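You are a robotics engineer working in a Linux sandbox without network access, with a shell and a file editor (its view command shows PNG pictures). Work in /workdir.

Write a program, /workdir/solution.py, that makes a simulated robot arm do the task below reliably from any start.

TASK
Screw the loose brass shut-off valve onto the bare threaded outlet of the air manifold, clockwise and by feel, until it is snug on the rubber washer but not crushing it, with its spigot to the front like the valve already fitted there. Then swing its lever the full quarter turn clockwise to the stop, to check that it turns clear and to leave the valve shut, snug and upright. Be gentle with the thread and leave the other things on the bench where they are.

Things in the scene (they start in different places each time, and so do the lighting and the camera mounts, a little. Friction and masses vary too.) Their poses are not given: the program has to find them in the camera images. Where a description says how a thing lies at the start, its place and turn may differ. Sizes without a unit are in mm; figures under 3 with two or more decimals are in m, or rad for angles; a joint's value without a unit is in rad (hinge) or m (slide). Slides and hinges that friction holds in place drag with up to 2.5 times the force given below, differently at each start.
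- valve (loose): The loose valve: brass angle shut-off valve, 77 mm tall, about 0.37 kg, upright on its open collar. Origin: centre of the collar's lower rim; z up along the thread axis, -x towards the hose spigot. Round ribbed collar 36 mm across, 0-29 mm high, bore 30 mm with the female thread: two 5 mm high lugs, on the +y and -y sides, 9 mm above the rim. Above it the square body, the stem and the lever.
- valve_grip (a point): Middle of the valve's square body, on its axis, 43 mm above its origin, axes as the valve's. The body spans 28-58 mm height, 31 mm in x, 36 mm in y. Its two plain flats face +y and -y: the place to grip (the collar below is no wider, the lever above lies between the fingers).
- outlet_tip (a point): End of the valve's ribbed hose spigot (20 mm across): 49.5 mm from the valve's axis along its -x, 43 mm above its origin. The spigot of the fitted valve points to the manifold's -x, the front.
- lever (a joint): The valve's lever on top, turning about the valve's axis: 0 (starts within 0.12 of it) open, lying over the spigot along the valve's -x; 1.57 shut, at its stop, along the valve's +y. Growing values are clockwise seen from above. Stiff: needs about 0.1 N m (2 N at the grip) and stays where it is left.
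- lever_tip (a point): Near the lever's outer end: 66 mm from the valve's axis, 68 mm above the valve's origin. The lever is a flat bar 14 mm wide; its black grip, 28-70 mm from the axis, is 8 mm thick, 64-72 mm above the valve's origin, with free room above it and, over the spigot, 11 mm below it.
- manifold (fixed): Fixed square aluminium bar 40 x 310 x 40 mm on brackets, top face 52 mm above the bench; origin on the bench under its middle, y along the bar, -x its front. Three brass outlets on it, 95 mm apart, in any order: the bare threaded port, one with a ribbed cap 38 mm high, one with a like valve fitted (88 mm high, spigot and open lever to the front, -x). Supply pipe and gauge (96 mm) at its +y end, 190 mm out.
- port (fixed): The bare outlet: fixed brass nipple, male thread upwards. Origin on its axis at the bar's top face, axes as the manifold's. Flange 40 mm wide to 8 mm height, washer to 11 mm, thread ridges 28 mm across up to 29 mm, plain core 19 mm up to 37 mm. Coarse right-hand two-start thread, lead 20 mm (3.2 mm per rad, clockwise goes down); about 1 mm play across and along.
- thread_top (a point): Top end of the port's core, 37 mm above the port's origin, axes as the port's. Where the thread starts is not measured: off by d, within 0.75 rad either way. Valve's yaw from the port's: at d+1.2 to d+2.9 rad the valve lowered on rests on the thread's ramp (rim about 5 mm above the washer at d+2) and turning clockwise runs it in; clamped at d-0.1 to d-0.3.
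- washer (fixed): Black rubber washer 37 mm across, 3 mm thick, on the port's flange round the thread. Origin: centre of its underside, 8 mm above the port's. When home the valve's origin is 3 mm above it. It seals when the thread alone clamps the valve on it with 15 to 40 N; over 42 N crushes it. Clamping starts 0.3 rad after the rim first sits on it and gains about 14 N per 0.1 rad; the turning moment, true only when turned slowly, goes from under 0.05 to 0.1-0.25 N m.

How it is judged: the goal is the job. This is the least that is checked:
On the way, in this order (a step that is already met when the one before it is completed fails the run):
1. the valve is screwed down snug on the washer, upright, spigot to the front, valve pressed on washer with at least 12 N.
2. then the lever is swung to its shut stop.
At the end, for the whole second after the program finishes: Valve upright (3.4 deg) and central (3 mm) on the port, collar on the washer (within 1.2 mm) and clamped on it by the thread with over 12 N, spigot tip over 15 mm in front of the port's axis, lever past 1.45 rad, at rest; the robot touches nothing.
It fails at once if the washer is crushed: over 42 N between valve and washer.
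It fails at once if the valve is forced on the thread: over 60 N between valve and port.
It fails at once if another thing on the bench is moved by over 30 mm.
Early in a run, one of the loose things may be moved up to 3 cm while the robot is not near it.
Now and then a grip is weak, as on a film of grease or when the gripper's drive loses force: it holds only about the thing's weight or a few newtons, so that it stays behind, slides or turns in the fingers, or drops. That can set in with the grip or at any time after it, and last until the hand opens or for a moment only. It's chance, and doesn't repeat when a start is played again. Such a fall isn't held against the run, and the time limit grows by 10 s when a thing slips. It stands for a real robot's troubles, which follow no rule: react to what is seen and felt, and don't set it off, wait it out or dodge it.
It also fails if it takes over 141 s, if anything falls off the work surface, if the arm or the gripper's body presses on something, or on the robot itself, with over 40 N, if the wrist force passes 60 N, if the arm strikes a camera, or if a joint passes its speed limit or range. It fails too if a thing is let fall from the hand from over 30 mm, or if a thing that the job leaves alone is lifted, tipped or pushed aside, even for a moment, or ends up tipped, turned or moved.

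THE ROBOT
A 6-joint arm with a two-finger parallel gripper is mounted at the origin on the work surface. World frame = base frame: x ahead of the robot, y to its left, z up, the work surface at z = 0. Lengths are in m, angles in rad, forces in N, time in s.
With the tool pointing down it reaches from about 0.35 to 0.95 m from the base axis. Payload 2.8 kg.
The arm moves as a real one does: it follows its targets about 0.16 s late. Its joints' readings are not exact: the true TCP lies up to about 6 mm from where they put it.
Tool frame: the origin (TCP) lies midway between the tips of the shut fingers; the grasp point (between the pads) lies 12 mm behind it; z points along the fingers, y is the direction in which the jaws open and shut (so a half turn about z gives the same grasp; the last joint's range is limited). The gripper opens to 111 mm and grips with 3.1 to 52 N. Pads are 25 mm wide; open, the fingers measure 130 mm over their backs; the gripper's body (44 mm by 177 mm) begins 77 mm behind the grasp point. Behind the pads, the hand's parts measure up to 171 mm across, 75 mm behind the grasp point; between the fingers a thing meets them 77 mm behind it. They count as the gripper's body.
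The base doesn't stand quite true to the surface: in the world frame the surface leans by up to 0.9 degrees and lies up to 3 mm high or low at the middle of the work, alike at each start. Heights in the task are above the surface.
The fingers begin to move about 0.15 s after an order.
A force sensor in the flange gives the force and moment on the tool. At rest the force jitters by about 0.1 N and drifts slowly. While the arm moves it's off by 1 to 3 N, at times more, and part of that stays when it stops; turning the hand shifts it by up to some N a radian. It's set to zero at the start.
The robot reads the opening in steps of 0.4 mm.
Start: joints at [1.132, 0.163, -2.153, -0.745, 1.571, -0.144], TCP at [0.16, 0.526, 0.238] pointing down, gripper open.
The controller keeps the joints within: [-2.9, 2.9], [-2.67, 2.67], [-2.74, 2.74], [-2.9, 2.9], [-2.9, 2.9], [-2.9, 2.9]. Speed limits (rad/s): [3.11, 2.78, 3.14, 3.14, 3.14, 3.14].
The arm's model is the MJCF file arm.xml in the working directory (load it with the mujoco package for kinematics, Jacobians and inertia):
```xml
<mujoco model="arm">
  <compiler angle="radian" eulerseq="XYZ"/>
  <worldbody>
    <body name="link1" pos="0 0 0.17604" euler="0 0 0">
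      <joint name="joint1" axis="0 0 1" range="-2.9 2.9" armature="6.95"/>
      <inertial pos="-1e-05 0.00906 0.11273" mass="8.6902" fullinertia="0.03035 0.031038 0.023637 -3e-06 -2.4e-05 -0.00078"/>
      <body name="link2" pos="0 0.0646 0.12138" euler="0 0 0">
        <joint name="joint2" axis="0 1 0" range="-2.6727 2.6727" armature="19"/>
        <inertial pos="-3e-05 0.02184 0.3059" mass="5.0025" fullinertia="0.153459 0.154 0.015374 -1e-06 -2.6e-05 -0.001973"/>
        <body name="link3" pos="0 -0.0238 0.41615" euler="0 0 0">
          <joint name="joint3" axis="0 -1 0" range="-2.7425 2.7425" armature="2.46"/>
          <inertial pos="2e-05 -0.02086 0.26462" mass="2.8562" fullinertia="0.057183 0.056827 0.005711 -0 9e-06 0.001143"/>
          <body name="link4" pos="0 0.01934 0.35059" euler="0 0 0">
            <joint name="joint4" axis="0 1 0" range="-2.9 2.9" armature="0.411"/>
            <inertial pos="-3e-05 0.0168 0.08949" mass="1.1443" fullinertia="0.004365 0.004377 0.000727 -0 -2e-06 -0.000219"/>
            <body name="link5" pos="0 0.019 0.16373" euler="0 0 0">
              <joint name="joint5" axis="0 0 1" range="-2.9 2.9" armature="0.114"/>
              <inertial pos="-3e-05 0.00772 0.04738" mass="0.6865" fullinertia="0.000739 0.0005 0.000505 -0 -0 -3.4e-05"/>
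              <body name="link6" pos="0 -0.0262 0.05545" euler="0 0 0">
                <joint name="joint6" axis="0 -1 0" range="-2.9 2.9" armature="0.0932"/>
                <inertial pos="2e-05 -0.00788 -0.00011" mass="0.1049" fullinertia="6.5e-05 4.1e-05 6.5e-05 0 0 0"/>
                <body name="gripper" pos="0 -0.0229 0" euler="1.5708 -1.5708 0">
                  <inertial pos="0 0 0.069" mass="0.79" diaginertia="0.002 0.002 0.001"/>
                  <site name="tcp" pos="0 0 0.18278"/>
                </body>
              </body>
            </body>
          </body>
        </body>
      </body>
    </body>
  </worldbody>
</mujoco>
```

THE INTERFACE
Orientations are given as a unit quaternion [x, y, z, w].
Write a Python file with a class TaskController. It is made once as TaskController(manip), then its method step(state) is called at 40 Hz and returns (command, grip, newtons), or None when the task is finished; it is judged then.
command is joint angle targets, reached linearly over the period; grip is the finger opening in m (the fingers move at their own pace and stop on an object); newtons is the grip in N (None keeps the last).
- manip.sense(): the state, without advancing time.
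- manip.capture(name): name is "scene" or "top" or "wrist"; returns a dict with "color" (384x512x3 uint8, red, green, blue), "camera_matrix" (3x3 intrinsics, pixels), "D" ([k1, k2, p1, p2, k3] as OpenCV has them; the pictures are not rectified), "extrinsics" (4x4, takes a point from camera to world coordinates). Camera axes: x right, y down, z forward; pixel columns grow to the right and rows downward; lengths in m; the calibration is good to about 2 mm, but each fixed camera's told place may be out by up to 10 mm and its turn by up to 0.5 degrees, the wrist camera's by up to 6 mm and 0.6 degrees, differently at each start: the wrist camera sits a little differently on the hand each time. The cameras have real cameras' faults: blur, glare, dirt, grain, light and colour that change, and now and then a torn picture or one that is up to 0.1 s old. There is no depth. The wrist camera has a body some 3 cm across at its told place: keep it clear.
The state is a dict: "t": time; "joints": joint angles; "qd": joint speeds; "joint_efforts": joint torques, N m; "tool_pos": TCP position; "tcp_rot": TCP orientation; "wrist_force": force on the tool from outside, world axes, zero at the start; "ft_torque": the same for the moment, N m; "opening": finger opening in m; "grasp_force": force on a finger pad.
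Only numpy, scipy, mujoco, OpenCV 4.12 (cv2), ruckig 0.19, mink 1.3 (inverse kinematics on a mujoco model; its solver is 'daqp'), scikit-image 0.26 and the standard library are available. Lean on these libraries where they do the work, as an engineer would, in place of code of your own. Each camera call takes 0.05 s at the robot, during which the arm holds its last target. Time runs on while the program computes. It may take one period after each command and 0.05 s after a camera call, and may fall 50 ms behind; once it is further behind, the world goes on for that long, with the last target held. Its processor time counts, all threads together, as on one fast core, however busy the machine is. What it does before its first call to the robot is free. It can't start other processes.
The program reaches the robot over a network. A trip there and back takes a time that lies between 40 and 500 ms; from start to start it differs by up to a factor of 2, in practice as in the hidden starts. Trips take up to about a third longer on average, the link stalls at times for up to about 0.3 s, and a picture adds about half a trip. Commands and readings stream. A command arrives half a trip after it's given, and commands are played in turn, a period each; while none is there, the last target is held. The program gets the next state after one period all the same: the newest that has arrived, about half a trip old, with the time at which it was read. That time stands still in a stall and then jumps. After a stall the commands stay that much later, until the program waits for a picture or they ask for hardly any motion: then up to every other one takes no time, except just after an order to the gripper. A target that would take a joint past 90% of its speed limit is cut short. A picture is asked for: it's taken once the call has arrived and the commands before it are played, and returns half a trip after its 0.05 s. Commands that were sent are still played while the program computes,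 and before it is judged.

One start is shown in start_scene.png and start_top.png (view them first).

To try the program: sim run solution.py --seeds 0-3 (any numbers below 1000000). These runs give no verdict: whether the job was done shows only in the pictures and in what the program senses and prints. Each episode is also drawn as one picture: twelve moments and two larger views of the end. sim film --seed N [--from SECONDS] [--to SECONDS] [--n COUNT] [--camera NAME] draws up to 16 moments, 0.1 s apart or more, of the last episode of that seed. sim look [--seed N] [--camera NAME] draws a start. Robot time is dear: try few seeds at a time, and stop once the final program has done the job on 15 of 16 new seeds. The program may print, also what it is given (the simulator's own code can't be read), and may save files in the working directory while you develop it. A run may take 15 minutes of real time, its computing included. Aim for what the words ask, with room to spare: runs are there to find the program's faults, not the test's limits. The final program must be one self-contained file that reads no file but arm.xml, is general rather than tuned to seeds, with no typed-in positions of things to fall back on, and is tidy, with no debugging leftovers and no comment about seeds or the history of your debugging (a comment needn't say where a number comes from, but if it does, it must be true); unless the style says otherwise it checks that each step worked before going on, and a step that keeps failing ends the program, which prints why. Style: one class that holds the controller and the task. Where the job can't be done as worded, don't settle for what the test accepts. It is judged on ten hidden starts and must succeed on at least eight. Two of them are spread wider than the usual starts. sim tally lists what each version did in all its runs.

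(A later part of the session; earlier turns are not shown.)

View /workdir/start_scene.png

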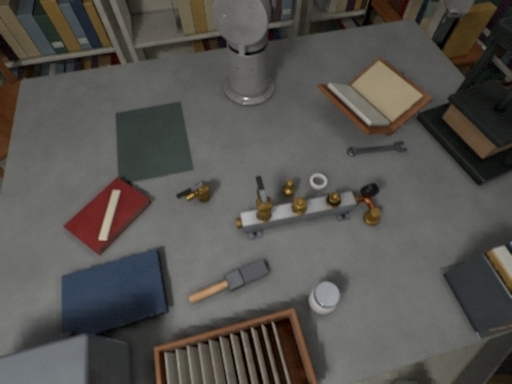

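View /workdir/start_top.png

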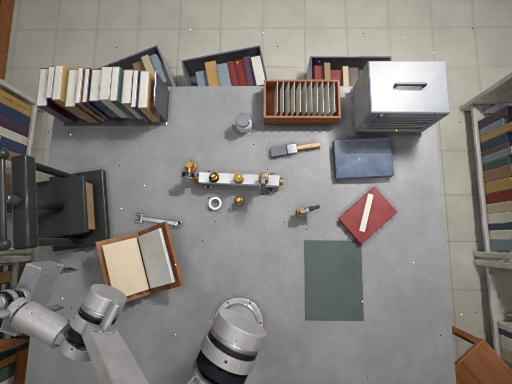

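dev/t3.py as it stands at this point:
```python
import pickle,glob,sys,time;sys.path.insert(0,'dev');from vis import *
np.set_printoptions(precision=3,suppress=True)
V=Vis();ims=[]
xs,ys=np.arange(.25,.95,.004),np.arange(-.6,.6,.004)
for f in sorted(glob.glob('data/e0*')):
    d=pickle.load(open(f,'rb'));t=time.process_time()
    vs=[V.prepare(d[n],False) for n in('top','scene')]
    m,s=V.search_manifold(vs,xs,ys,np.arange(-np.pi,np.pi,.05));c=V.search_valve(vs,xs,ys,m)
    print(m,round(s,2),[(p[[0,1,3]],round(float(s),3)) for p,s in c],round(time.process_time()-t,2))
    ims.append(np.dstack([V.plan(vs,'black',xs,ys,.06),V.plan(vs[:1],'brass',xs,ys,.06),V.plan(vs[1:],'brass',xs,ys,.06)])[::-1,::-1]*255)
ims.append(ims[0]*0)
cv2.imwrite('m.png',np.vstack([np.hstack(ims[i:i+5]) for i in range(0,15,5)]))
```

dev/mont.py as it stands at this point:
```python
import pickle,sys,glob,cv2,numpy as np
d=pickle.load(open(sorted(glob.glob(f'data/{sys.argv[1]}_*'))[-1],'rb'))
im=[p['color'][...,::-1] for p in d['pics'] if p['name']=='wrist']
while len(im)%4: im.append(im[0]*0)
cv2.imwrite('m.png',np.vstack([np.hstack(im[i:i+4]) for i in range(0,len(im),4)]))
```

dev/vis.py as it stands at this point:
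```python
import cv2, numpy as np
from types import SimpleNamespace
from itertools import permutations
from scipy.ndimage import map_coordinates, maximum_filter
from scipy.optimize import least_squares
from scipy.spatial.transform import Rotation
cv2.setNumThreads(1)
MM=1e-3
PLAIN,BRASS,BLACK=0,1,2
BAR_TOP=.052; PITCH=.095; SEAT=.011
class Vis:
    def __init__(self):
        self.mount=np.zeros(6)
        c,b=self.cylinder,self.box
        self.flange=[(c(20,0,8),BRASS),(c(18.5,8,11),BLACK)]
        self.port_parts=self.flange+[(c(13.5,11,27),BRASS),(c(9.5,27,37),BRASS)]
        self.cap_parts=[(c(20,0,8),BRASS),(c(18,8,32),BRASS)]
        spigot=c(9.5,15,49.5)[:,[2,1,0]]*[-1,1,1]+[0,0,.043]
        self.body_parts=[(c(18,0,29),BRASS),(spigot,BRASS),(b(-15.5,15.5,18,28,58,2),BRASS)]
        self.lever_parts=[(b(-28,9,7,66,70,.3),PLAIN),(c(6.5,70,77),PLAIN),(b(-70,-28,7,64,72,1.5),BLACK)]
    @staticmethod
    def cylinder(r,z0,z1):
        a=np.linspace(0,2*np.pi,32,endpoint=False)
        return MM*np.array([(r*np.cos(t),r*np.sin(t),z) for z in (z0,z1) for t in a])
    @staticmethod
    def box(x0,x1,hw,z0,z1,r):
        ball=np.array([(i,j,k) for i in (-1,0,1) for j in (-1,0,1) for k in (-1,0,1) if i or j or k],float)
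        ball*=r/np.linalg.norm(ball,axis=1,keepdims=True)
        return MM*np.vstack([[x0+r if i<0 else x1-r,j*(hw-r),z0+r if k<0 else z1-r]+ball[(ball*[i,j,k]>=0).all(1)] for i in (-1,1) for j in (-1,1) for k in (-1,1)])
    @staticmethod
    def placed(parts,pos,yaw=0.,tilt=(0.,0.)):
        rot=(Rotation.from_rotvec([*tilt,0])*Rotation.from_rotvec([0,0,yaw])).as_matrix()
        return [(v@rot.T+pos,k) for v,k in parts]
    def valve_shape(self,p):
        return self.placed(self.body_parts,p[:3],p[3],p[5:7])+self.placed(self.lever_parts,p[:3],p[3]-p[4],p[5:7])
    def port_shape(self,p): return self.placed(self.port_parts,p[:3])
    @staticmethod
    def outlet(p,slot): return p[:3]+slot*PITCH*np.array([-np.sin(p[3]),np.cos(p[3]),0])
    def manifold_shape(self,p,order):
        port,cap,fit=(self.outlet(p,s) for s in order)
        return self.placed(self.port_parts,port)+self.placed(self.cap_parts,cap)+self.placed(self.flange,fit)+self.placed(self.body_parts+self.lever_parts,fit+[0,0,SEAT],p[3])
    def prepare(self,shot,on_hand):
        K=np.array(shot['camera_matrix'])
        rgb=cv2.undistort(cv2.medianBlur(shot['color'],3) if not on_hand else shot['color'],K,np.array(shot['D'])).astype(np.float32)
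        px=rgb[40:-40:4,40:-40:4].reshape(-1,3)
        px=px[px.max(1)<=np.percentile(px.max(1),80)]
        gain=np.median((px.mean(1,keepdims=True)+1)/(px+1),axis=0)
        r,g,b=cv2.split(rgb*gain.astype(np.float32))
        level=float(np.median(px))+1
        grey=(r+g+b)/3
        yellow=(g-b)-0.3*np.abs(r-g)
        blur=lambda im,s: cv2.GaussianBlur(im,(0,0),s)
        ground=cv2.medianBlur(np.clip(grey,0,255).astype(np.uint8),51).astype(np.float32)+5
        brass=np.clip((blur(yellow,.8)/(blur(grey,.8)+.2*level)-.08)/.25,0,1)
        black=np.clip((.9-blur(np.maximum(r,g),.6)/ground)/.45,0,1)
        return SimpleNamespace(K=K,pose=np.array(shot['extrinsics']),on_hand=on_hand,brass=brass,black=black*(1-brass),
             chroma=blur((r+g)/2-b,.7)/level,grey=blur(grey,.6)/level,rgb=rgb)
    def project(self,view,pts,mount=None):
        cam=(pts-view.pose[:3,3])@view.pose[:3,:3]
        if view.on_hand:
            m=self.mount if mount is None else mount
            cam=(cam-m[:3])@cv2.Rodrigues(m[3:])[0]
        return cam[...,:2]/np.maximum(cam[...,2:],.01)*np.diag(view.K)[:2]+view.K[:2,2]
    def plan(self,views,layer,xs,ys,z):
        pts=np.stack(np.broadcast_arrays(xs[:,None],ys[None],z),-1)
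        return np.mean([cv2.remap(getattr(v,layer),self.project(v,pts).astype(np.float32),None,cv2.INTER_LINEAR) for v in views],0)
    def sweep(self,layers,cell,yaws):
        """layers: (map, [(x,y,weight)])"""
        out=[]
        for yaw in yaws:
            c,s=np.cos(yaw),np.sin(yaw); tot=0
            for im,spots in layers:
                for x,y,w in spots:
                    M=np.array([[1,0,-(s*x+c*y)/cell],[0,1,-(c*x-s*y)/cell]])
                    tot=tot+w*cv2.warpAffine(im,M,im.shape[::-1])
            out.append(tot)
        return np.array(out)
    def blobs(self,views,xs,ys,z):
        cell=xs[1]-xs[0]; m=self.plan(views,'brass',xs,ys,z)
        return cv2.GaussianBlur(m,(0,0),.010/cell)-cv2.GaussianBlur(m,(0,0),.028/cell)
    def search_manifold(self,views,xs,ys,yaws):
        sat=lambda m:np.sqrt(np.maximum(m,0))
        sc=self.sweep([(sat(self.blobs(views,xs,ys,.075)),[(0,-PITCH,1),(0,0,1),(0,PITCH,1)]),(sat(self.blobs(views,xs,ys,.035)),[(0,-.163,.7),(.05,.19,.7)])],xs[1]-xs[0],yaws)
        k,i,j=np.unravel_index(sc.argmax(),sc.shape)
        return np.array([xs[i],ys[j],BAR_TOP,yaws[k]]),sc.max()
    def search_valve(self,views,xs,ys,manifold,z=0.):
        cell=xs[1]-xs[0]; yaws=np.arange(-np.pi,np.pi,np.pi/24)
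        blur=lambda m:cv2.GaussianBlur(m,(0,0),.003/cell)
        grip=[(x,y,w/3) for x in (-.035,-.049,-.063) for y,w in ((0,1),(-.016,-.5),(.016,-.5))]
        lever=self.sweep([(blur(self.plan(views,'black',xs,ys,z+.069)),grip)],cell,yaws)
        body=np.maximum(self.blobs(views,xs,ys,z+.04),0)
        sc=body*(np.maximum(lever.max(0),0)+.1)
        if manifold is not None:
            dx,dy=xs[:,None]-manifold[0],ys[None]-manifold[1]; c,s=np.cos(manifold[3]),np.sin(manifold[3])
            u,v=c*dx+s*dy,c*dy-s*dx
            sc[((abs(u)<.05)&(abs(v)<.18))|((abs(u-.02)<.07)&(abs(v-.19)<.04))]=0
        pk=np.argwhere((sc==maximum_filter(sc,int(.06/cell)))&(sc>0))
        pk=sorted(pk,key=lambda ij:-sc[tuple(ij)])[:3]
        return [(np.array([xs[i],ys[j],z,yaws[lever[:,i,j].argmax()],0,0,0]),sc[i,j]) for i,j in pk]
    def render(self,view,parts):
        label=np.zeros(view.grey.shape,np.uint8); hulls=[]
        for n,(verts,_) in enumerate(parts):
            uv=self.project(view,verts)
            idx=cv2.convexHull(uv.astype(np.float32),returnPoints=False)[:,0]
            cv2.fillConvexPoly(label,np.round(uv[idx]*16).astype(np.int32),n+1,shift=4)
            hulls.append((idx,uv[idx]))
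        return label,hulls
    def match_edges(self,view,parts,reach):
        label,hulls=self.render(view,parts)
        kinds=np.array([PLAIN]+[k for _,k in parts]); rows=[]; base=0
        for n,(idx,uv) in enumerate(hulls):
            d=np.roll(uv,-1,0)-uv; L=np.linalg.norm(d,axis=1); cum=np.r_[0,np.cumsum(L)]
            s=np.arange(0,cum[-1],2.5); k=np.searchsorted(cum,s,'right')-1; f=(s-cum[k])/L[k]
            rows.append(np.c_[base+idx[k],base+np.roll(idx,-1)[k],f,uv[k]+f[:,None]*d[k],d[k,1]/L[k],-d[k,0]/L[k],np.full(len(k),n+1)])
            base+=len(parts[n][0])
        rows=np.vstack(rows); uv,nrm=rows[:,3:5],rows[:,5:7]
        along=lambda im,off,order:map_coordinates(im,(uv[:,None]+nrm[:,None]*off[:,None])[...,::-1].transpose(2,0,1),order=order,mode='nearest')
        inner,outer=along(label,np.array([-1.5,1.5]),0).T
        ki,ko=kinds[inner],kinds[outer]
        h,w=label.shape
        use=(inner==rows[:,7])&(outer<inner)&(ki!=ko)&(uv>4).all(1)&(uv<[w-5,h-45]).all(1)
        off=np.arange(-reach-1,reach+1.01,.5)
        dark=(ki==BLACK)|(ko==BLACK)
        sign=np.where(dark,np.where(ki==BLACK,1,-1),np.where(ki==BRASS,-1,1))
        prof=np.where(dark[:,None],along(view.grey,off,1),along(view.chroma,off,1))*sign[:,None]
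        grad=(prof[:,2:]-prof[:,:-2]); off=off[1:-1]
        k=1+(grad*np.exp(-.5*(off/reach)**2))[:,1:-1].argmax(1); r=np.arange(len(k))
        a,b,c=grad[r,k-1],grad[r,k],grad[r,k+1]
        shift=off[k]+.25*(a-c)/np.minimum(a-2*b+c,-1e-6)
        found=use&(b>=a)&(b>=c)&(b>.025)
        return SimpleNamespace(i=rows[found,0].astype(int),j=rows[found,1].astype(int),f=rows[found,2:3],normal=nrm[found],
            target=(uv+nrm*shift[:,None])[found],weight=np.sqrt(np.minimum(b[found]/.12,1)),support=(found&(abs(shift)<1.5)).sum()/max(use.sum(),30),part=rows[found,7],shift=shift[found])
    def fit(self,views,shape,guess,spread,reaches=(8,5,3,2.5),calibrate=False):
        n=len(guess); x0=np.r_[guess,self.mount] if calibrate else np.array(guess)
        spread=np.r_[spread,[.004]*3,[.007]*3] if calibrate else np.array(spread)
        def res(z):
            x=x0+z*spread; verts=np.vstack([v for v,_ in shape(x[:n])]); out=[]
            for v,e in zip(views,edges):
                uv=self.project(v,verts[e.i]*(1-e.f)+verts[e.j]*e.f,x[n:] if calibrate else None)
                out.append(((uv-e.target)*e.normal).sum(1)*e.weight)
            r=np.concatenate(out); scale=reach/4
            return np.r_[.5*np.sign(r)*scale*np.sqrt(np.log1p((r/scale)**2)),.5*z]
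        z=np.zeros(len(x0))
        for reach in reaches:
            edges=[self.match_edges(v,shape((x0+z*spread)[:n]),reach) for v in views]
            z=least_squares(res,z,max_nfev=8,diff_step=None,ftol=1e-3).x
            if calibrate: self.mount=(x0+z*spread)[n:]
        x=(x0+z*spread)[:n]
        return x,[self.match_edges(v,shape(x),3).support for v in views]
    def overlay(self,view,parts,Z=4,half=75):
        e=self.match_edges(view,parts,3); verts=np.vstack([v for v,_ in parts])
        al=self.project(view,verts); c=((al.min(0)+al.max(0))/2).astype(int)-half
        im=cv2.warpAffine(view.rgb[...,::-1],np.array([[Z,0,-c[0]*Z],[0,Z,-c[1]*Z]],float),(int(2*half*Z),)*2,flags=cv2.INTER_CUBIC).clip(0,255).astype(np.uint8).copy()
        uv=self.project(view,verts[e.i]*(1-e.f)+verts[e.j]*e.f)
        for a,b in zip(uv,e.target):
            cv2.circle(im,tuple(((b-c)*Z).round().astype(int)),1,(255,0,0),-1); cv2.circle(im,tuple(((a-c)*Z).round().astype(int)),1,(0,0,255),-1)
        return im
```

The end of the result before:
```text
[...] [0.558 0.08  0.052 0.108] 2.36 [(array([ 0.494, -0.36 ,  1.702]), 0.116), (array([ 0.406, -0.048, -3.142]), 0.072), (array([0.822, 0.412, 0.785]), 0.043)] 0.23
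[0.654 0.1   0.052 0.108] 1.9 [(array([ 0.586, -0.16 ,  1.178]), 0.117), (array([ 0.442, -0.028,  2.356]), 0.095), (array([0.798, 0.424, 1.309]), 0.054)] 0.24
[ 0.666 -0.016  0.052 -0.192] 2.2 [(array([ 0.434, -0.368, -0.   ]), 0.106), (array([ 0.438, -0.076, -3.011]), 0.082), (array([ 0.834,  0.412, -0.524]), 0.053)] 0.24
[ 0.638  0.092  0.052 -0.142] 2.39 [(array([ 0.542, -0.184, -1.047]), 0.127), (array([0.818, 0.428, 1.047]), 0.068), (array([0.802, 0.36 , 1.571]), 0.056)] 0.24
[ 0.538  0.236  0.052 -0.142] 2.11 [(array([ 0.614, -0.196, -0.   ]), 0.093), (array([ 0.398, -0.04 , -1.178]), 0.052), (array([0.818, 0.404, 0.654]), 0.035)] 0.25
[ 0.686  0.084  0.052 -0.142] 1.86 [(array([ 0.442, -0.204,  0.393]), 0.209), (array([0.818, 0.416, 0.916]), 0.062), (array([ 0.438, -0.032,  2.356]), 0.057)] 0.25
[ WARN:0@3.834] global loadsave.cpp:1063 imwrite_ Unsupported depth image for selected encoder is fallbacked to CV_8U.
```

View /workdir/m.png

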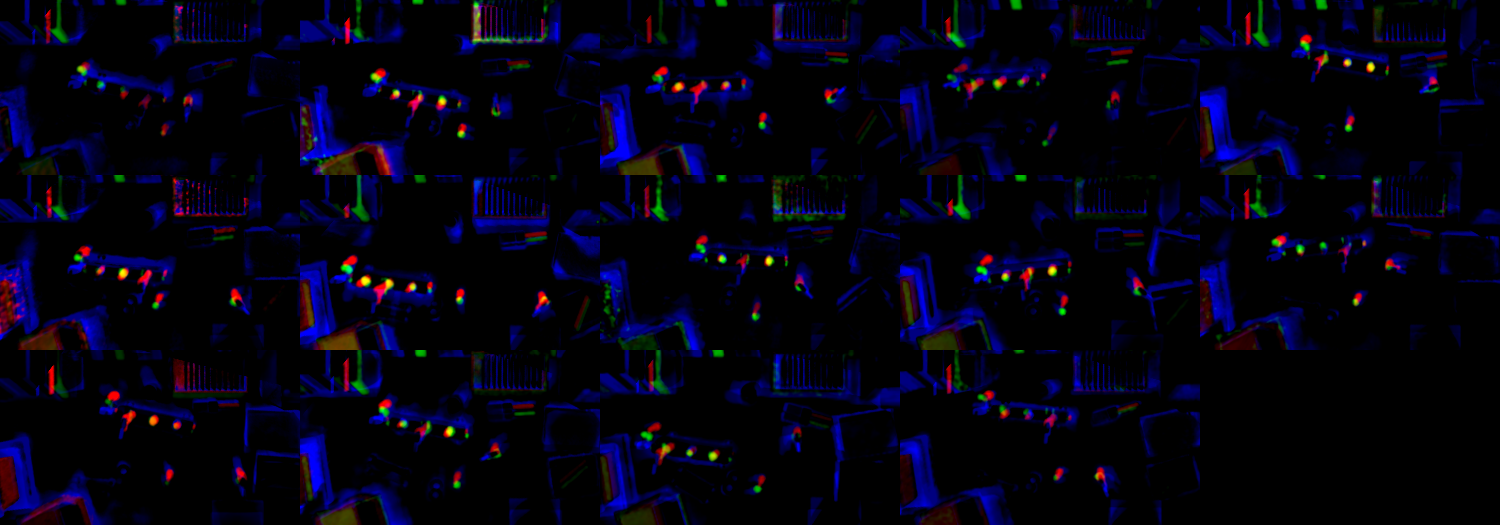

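```bash
cd /workdir; python - <<'EOF'
s=open('dev/vis.py').read()
s=s.replace("yellow=(g-b)-0.3*np.abs(r-g)","yellow=np.minimum(r-b,np.minimum(2.6*(g-b)-(r-b),4*(r-g)+.3*(r-b)))")
s=s.replace("-.08)/.25,0,1)","-.04)/.3,0,1)")
s=s.replace("        sc=body*(np.maximum(lever.max(0),0)+.1)\n","""        clutter=cv2.GaussianBlur(self.plan(views,'brass',xs,ys,z)+self.plan(views,'black',xs,ys,z),(0,0),.06/cell)
        sc=np.sqrt(body)*np.maximum(lever.max(0),0)/(1+(clutter/.2)**2)
""")
open('dev/vis.py','w').write(s)
EOF
python dev/t3.py 2>&1 | sed 's/array//g'
cat > dev/t4.py <<'EOF'
import pickle,glob,sys,time;sys.path.insert(0,'dev');from vis import *
np.set_printoptions(precision=4,suppress=True)
V=Vis();d=pickle.load(open(sorted(glob.glob('data/e1_*'))[-1],'rb'))
W=[V.prepare(p,True) for p in d['pics'] if p['name']=='wrist']
m0=np.array([.578,.1,.052,-.242]);g=np.arange(-.3,.3,.003)
m,s=V.search_manifold([W[11]],m0[0]+g,m0[1]+g,m0[3]+np.arange(-.2,.2,.02));print(m,s)
for o in permutations((-1,0,1)):
    t=time.process_time();parts=V.manifold_shape(m,o);lab,_=V.render(W[11],parts);k=np.array([0]+[k for _,k in parts])[lab]
    p,sup=V.fit([W[11],W[0]],lambda p:V.manifold_shape(p,o),m,[.01,.01,.003,.05],(8,4))
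    print(o,p,sup,W[11].black[k==2].mean(),time.process_time()-t)
o=(1,0,-1);m,sup=V.fit([W[11]],lambda p:V.manifold_shape(p,o),m,[.01,.01,.003,.05])
ims=[]
for sel in ([6,7,8,9,10],[7,8,9],[7,8,11],[7,8,9,11]):
    V.mount[:]=0;t=time.process_time()
    p,sup=V.fit([W[i] for i in sel],V.port_shape,V.outlet(m,1),[.01]*3,(10,6,4,3,2.5),True);print(p*1e3,V.mount*1e3,np.round(sup,2),time.process_time()-t)
for i in (7,8,9,10): ims.append(V.overlay(W[i],V.port_shape(p),8,32))
c=V.search_valve([W[2]],.54+g/3,-.156+g/3,None);print(c)
for sel in ([2],[3],[4],[5],[2,3],[3,5],[4,5],[2,3,4,5]):
    v,sup=V.fit([W[i] for i in sel],V.valve_shape,c[0][0],[.01,.01,.005,.2,.1,.005,.005]);print(sel,v*1e3,np.round(sup,2))
for i in (2,3,4,5): ims.append(V.overlay(W[i],V.valve_shape(v),3.2,80))
cv2.imwrite('m.png',np.vstack([np.hstack(ims[:4]),np.hstack(ims[4:])]))
EOF
python dev/t4.py
```

View /workdir/m.png

```text
[ WARN:0@3.726] global loadsave.cpp:1063 imwrite_ Unsupported depth image for selected encoder is fallbacked to CV_8U.
[ 0.578  0.1    0.052 -0.242] 1.92 [(([ 0.542, -0.156, -0.131]), 0.188), (([ 0.942,  0.132, -1.44 ]), 0.073), (([ 0.798,  0.424, -2.225]), 0.071)] 0.27
[ 0.558  0.12   0.052 -0.192] 2.73 [(([ 0.502, -0.184, -3.142]), 0.163), (([0.806, 0.42 , 1.178]), 0.145), (([ 0.51 ,  0.148, -0.262]), 0.102)] 0.24
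[0.606 0.184 0.052 0.058] 2.51 [(([ 0.554, -0.324,  2.225]), 0.302), (([ 0.454, -0.044,  0.785]), 0.096), (([ 0.942,  0.132, -1.44 ]), 0.062)] 0.24
[0.618 0.2   0.052 0.058] 2.11 [(([ 0.55 , -0.268, -0.   ]), 0.114), (([ 0.734, -0.292, -1.963]), 0.08), (([0.39 , 0.004, 2.749]), 0.059)] 0.24
[ 0.698  0.008  0.052 -0.192] 2.71 [(([ 0.614, -0.34 , -1.047]), 0.207), (([0.434, 0.012, 3.011]), 0.12), (([ 0.782,  0.424, -2.356]), 0.088)] 0.24
[ 0.558  0.1    0.052 -0.092] 2.43 [(([ 0.446, -0.348,  0.785]), 0.214), (([ 0.79 ,  0.42 , -2.225]), 0.082), (([ 0.722, -0.3  , -1.963]), 0.078)] 0.24
[ 0.514  0.24   0.052 -0.142] 2.96 [(([ 0.446, -0.38 , -0.654]), 0.261), (([ 0.458, -0.036,  0.262]), 0.104), (([0.946, 0.1  , 1.571]), 0.078)] 0.24
[ 0.61   0.016  0.052 -0.042] 2.5 [(([ 0.506, -0.204,  0.785]), 0.17), (([ 0.786,  0.428, -2.225]), 0.068), (([ 0.774,  0.356, -2.094]), 0.058)] 0.25
[0.558 0.08  0.052 0.108] 2.58 [(([ 0.494, -0.364,  1.702]), 0.121), (([ 0.418, -0.052, -3.011]), 0.077), (([ 0.942,  0.136, -1.44 ]), 0.065)] 0.25
[0.654 0.1   0.052 0.108] 2.15 [(([ 0.586, -0.164,  1.178]), 0.12), (([0.798, 0.424, 1.309]), 0.091), (([ 0.438, -0.032,  2.487]), 0.086)] 0.24
[ 0.666 -0.016  0.052 -0.192] 2.44 [(([ 0.434, -0.368, -0.   ]), 0.139), (([ 0.438, -0.076, -3.011]), 0.109), (([ 0.834,  0.412, -0.524]), 0.072)] 0.24
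[ 0.638  0.092  0.052 -0.142] 2.56 [(([ 0.542, -0.184, -1.047]), 0.212), (([0.818, 0.428, 1.047]), 0.085), (([ 0.714, -0.292, -2.094]), 0.076)] 0.23
[ 0.538  0.236  0.052 -0.142] 2.24 [(([ 0.61 , -0.196, -0.   ]), 0.175), (([ 0.398, -0.044, -1.178]), 0.074), (([ 0.942,  0.144, -1.44 ]), 0.066)] 0.24
[ 0.686  0.084  0.052 -0.142] 2.1 [(([ 0.442, -0.204,  0.393]), 0.26), (([ 0.786,  0.42 , -2.225]), 0.116), (([ 0.43 , -0.028,  2.356]), 0.068)] 0.23
[ 0.578  0.097  0.052 -0.242] 2.7883792
(-1, 0, 1) [ 0.5786  0.0992  0.0463 -0.2092] [np.float64(0.23795180722891565), np.float64(0.23904382470119523)] 0.124621406 0.03364112900000005
(-1, 1, 0) [ 0.5784  0.0976  0.0405 -0.2233] [np.float64(0.13157894736842105), np.float64(0.11382113821138211)] 0.00876477 0.03256594800000001
(0, -1, 1) [ 0.5783  0.0979  0.0531 -0.221 ] [np.float64(0.2598187311178248), np.float64(0.18382352941176472)] 0.11903488 0.027822961999999896
(0, 1, -1) [ 0.5782  0.0976  0.0512 -0.2255] [np.float64(0.4194528875379939), np.float64(0.4732824427480916)] 0.14885096 0.027895902000000028
(1, -1, 0) [ 0.5782  0.0986  0.0526 -0.2227] [np.float64(0.31446540880503143), np.float64(0.2633587786259542)] 0.11695455 0.02885687300000006
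(1, 0, -1) [ 0.5782  0.0984  0.0525 -0.2211] [np.float64(0.45808383233532934), np.float64(0.6285714285714286)] 0.2529893 0.029536513999999903
[603.3993 191.9263  52.9897] [-1.3511 -3.6653 -1.0427  1.5249  2.0699  1.1119] [0.66 0.74 0.71 0.69 0.75] 0.06678695700000015
[603.4451 191.8453  53.1117] [-0.7684 -3.6765 -1.0376  1.7944 -0.1665  0.4039] [0.65 0.72 0.75] 0.04662101399999985
[603.3674 191.9364  54.2328] [-0.5808 -3.6882 -0.8441  0.9342 -0.8607  1.5495] [0.66 0.7  0.58] 0.047383045000000124
[603.409  191.8494  53.3996] [-1.0683 -3.7308 -0.9996  1.1895  1.031   2.0704] [0.73 0.7  0.73 0.6 ] 0.05722876599999993
[(array([ 0.546 , -0.176 ,  0.    , -0.1309,  0.    ,  0.    ,  0.    ]), np.float32(0.43356875)), (array([ 0.447 , -0.059 ,  0.    , -3.1416,  0.    ,  0.    ,  0.    ]), np.float32(0.23136392)), (array([ 0.547, -0.059,  0.   , -0.   ,  0.   ,  0.   ,  0.   ]), np.float32(0.21747203))]
[2] [ 542.5934 -174.7175   -2.7991  -85.7317   -2.098     1.1358   -0.6223] [0.37]
[3] [ 544.5847 -177.1484   -1.2202   -7.2157  141.8695   -1.0783   -0.4417] [0.67]
[4] [ 545.2868 -173.2998   -0.855   -39.3634  113.1267    0.0632   -0.5685] [0.65]
[5] [ 544.7497 -174.9563    1.7739  -61.6957   23.1917    0.433     0.3564] [0.35]
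[2, 3] [ 545.5749 -174.7553    3.9621  -24.1131  124.8983   -0.6997    0.142 ] [0.59 0.43]
[3, 5] [ 545.3104 -175.3299    2.478   -31.1365  114.6112   -1.8344   -0.1064] [0.44 0.49]
[4, 5] [ 546.0029 -174.8462    3.7385  -51.4452   96.2139   -0.03      0.1375] [0.46 0.49]
[2, 3, 4, 5] [ 545.8893 -174.7984    3.7687  -40.0507  107.8191   -0.1333    0.0999] [0.56 0.42 0.48 0.47]
```

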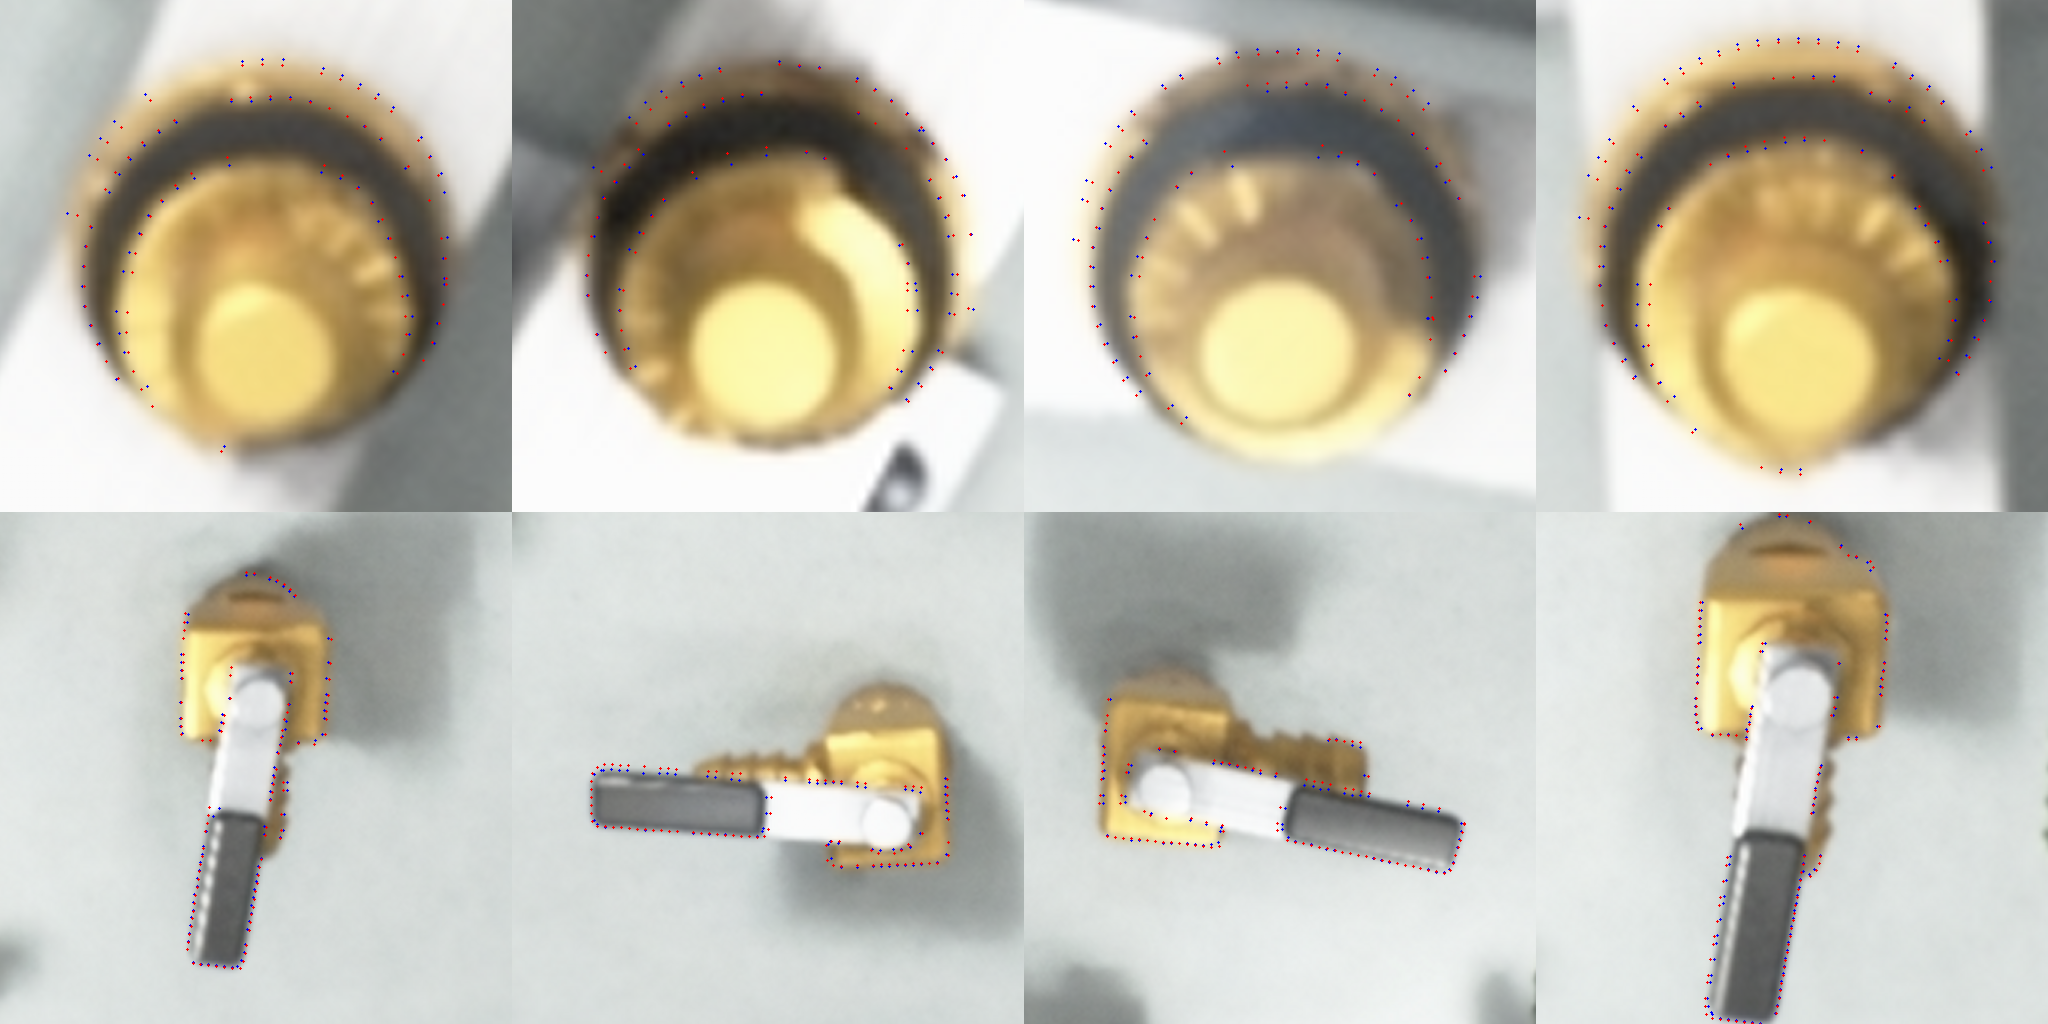

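```bash
cd /workdir; python - <<'EOF'
s=open('dev/vis.py').read()
s=s.replace("PLAIN,BRASS,BLACK=0,1,2","PLAIN,BRASS,BLACK,SHINY=0,1,2,3")
s=s.replace("(c(9.5,27,37),BRASS)]","(c(9.5,27,37),BRASS),(c(9.5,36.9,37),SHINY)]")
s=s.replace("(b(-15.5,15.5,18,28,58,2),BRASS)]","(b(-15.5,15.5,18,28,58,2),BRASS),(b(-15,15,17.5,57,58,.5),SHINY)]")
s=s.replace("b(-70,-28,7,64,72,1.5)","b(-70,-28,6.7,64,72,2.5)")
s=s.replace("""        dark=(ki==BLACK)|(ko==BLACK)
        sign=np.where(dark,np.where(ki==BLACK,1,-1),np.where(ki==BRASS,-1,1))
""","""        dark=(ki==BLACK)|(ko==BLACK)|((ki==SHINY)&(ko==BRASS))
        sign=np.where(dark,np.where(ki==BLACK,1,-1),np.where(ki==PLAIN,1,-1))
""")
s=s.replace("(b>.025)","(b>.012)")
open('dev/vis.py','w').write(s)
EOF
python dev/t4.py | tail -13
cat > dev/e2_.py <<'EOF'
def wrap(a): return (a+np.pi)%(2*np.pi)-np.pi
class TaskController(Base,Vis):
    name='e2'
    def __init__(s,m): Base.__init__(s,m); Vis.__init__(s); s.coef=np.zeros((3,6))
    def look(s):
        yield from s.wait(.45)
        return s.prepare(s.snap(),True)
    def pose(s,st=None):
        st=st or s.st
        Rm=R.from_quat(st['tcp_rot']).as_matrix(); return np.r_[st['tool_pos'],s.x[3]+wrap(np.arctan2(Rm[1,0],Rm[0,0])-s.x[3])]
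    def wr(s,n=4):
        out=[]
        for l in s.log[-n:]:
            y=s.pose(l)[3]; out.append(np.r_[l['wrist_force'],l['ft_torque']]-np.array([1,np.cos(y),np.sin(y)])@s.coef)
        return np.mean(out,0)
    def tare(s):
        yield from s.wait(1.0); s.coef[0]+=s.wr(12)
    def run(s):
        fixed=[s.prepare(s.snap(n),False) for n in('top','scene')]
        xs,ys=np.arange(.25,.95,.004),np.arange(-.6,.6,.004)
        m,_=s.search_manifold(fixed,xs,ys,np.arange(-np.pi,np.pi,.05)); cands=s.search_valve(fixed,xs,ys,m)
        yield from s.move([*s.x[:2],.28,s.x[3]])
        yield from s.move([m[0]-.02,m[1],.24,m[3]],.45)
        v=yield from s.look(); g=np.arange(-.25,.25,.003)
        m,_=s.search_manifold([v],m[0]+g,m[1]+g,m[3]+np.arange(-.2,.2,.02))
        res=[(o,*s.fit([v],lambda p:s.manifold_shape(p,o),m,[.01,.01,.003,.05],(8,4))) for o in permutations((-1,0,1))]
        o,m,_=max(res,key=lambda r:r[2][0]); print([(r[0],round(float(r[2][0]),2)) for r in res],m)
        P=s.outlet(m,o[0]); views=[v]; n0=len(s.log); s.tag='port'
        for y in(-1,.55,2.1):
            yield from s.move([*P[:2],.165,m[3]+y],w=1.8); views.append((yield from s.look()))
        P,sup=s.fit(views,s.port_shape,P,[.01]*3,(10,6,4,3,2.5),True); print('port',P*1e3,s.mount*1e3,np.round(sup,2))
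        Y=np.array([s.pose(l)[3] for l in s.log[n0:]]); Wn=np.array([np.r_[l['wrist_force'],l['ft_torque']] for l in s.log[n0:]])
        s.coef=np.linalg.lstsq(np.c_[Y*0+1,np.cos(Y),np.sin(Y)],Wn,rcond=None)[0]
        s.tag='valve'; V=cands[0][0]; q1=np.arctan2(V[1],V[0])-.14; ty=q1-np.clip(wrap(q1-V[3]),-2.8,2.8)
        s.grip=.07
        yield from s.move([*V[:2],.165,ty-1.6*np.sign(ty-q1)],.4,1.8); v1=yield from s.look(); g=np.arange(-.1,.1,.002)
        V=s.search_valve([v1],V[0]+g,V[1]+g,None)[0][0]
        SP=[.01,.01,.005,.2,.1,.005,.005]
        V,sup=s.fit([v1],s.valve_shape,V,SP); print(V*1e3,sup)
        ty=q1-wrap(q1-V[3])
        yield from s.move([*V[:2],.10,ty],w=1.8); v2=yield from s.look()
        V,sup=s.fit([v1,v2],s.valve_shape,V,SP); print(V*1e3,sup); ty=q1-wrap(q1-V[3])
        yield from s.move([*V[:2],V[2]+.031,ty],.1); s.tag='atgrasp'; v3=yield from s.look()
        print('v3',*s.fit([v3],s.valve_shape,V,SP))
        yield from s.tare()
        s.tag='close'; s.grip=0.; s.N=45; yield from s.wait(1.5); print('open',s.st['opening'],s.st['grasp_force'],s.wr())
        s.tag='lift'; zr=P[2]+.031
        yield from s.move([*s.x[:2],.19,s.x[3]],.2); v4=yield from s.look(); print(s.wr())
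        print('inhand',s.x*1e3,*s.fit([v4],s.valve_shape,np.r_[s.x[:2],s.x[2]-.031,s.x[3],V[4],0,0],SP))
        yield from s.move([*P[:2],.19,m[3]+2.05],w=1.5); s.tag='hover'
        yield from s.move([*P[:2],zr+.045,s.x[3]],.1); v5=yield from s.look(); yield from s.tare()
        s.tag='enter'; hit=yield from s.move([*P[:2],zr+.033,s.x[3]],.01,until=lambda:s.wr()[2]>4); print('hit',hit)
        c,sn=np.cos(s.x[3]),np.sin(s.x[3]); ends=[]
        for d in ([c,sn],[-c,-sn],[-sn,c],[sn,-c]):
            d=np.array(d); s.tag='probe'
            yield from s.move([*(P[:2]+d*.003),*s.x[2:]],.02)
            yield from s.move([*(P[:2]+d*.008),*s.x[2:]],.0015,until=lambda:s.wr()[:2]@d<-3)
            print('touch',(s.pose()[:2]-P[:2])@d*1e3); yield from s.wait(.7); print(s.wr(),(s.pose()[:2]-P[:2])@d*1e3,(s.x[:2]-P[:2])@d*1e3)
            yield from s.move([*P[:2],*s.x[2:]],.02)
        yield from s.tare(); s.tag='down'
        hit=yield from s.move([*P[:2],zr+.011,s.x[3]],.003,until=lambda:s.wr()[2]>3)
        print('rim',(s.pose()[2]-zr)*1e3); yield from s.wait(.8); print(s.wr(),(s.pose()[2]-zr)*1e3,(s.x[2]-zr)*1e3)
        if s.pose()[2]-zr>.022: return
        s.tag='screw'; yield from s.wait(.1)
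        for i in range(2000):
            w=s.wr(6); h=s.x[2]-zr
            rate=.25 if h>.0135 else .1
            s.x[:3]+=DT*np.clip(np.r_[w[:2]*1e-4,(w[2]-2)*1e-4],-.002,.002)
            s.x[3]-=rate*DT; s.x[2]-=rate*DT*.0032*(h>.011)
            yield
            if (w[5]>.13 and h<.013) or s.x[3]<m[3]-1.1 or np.abs(w[:3]).max()>25: break
        s.tag='hold'; yield from s.wait(1.5); print('end',s.x[3]-m[3],s.wr(20),(s.pose()[2]-zr)*1e3)
        s.grip=.111; s.tag='rel'; yield from s.wait(1.5); v6=yield from s.look()
        V,sup=s.fit([v6],s.valve_shape,np.r_[P[:2],P[2]+.011,s.x[3],V[4],0,0],SP); print('final',V*1e3,s.x*1e3,sup)
        yield from s.move([*P[:2],P[2]+.011+.061,s.x[3]],.1)
        a0=V[3]-V[4]+np.pi/2+.35
        yield from s.move([*s.x[:3],a0+.15]); yield from s.tare(); s.tag='lever'
        yield from s.move([*s.x[:3],V[3]+.35-.2],w=.2,until=lambda:s.wr()[5]>.3)
        v7=yield from s.look(); V2,sup=s.fit([v7],s.valve_shape,np.r_[V[:4],1.57,0,0],SP); print('lever',V2*1e3,sup)
        yield from s.move([*s.x[:3],s.x[3]+.2]); yield from s.move([*s.x[:2],.2,s.x[3]]); yield from s.look()
EOF
cat dev/base.py dev/vis.py dev/e2_.py > dev/e2.py; time sim run dev/e2.py --seeds 0; python dev/mont.py e2
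```

View /workdir/m.png

```text
[603.4087 191.9368  53.4448] [-1.18   -4.1446 -1.03   -0.3153  1.4073  0.979 ] [0.58 0.61 0.55 0.62 0.62] 0.08323006600000005
[603.4558 191.8106  53.6416] [-0.6977 -4.1874 -1.024  -0.3931 -0.4343  0.3542] [0.54 0.54 0.6 ] 0.05865619799999999
[603.428  191.8294  53.5989] [-0.6077 -3.6945 -0.8924  1.5109 -0.638   1.1319] [0.51 0.55 0.56] 0.058278916999999986
[603.4471 191.7849  53.5465] [-0.9569 -4.1087 -1.0164  0.0599  0.6546  1.573 ] [0.52 0.55 0.6  0.55] 0.06908029999999998
[(array([ 0.546 , -0.176 ,  0.    , -0.1309,  0.    ,  0.    ,  0.    ]), np.float32(0.43361422)), (array([ 0.447 , -0.059 ,  0.    , -3.1416,  0.    ,  0.    ,  0.    ]), np.float32(0.23120475)), (array([ 0.547, -0.059,  0.   , -0.   ,  0.   ,  0.   ,  0.   ]), np.float32(0.2177055))]
[2] [ 542.9508 -174.8355   -0.6236  -16.8488   76.4967    0.1727   -0.8901] [0.49]
[3] [ 544.6998 -175.8871    1.2173   10.7798  150.6824   -0.0665   -0.2399] [0.67]
[4] [ 545.3382 -173.4122    1.3254  -27.659   114.607    -0.2463   -0.2233] [0.6]
[5] [ 542.3329 -175.3542   -0.6558  -41.219    55.6967    0.5196   -0.4352] [0.4]
[2, 3] [ 544.7748 -174.2205    5.9652    6.8995  150.6691    0.2588   -0.1776] [0.62 0.62]
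[3, 5] [ 545.4894 -174.8827    3.8164   -8.1746  133.5795    0.2821   -0.4809] [0.6  0.54]
[4, 5] [ 545.6925 -174.6396    5.5615  -34.4524  109.6292    0.238     0.0054] [0.54 0.47]
[2, 3, 4, 5] [ 545.1766 -174.3308    5.7602  -13.1526  128.6383    0.6854   -2.6525] [0.63 0.6  0.53 0.49]
seed 0: ran (75.48 s, 0.75 s of it while the program computed)
  peaks (forces smoothed over 0.04 s; joint_speed as a share of its limit): {'wrist_N': 30.31, 'joint_speed': 0.58}
  printed:
    [((-1, 0, 1), 0.22), ((-1, 1, 0), 0.22), ((0, -1, 1), 0.23), ((0, 1, -1), 0.43), ((1, -1, 0), 0.27), ((1, 0, -1), 0.47)] [ 0.5781  0.0992  0.0529 -0.2276]
    port [603.56   191.8231  53.7066] [-0.612  -3.9906 -0.9415 -0.1086 -0.4282 -2.1466] [0.49 0.49 0.6  0.6 ]
    [ 545.5988 -173.5666    1.3195  -37.8156  106.3746   -0.7575   -0.7533] [np.float64(0.6276595744680851)]
    [ 545.1288 -175.1907    8.1731  -36.3411  110.6316   -0.0328   -1.5635] [np.float64(0.5918367346938775), np.float64(0.6017699115044248)]
    v3 [ 0.5437 -0.1758  0.0038 -0.0272  0.118  -0.0014 -0.0017] [np.float64(0.39069767441860465)]
    open 0.03589 44.71513509750366 [-0.2597  0.061  -3.5042 -0.0044 -0.0283  0.0086]
    [-0.0994 -0.1525 -3.8309 -0.0225 -0.0244 -0.0024]
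    inhand [ 545.1288 -175.1907  190.      -36.3411] [ 0.5448 -0.1765  0.1532 -0.0196  0.1278 -0.0002 -0.    ] [np.float64(0.5981735159817352)]
    hit False
    touch 5.0760466892278755
    [ 1.6769 -5.6352 -0.6241 -1.3605 -0.3625  0.0228] 5.4138313921500085 6.048483495705511
    touch 6.88802778168318
    [-1.7539  5.554  -1.3804  1.291   0.4706 -0.0129] 7.183359183833739 7.885983495705484
    touch 6.935048576525875
    [ 4.5121  0.7576  1.906   0.1049 -0.9938 -0.0051] 7.393112065152399 7.885983495705513
    touch 4.688123659032355
    [-6.7104 -2.8321  1.2026 -0.7173  1.5361  0.0153] 4.969549490607667 5.7109834957054915
    rim 19.446286532782477
    [-19.3827  -5.1815  26.8318  -1.3072   4.7855  -0.0672] 19.149652942018147 17.625
    end 2.0437499999999993 [-18.8918  -5.3862  26.4689  -1.3992   4.6548  -0.0374] 19.14940755948108
    final [ 600.8744  188.4883   63.8277 1773.6359  110.6316   -0.2678   -0.1445] [ 603.5116  191.81    102.3616 1816.1797] [np.float64(0.06666666666666667)]
    lever [ 601.3276  183.7914   55.4016 1834.5782 1642.4342   -0.0796    0.2823] [np.float64(0.06551724137931035)]
seed 0 drawn, picture: /workdir/pics/film_17_0.png
1 run

real	0m58.106s
user	0m0.026s
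sys	0m0.000s
```

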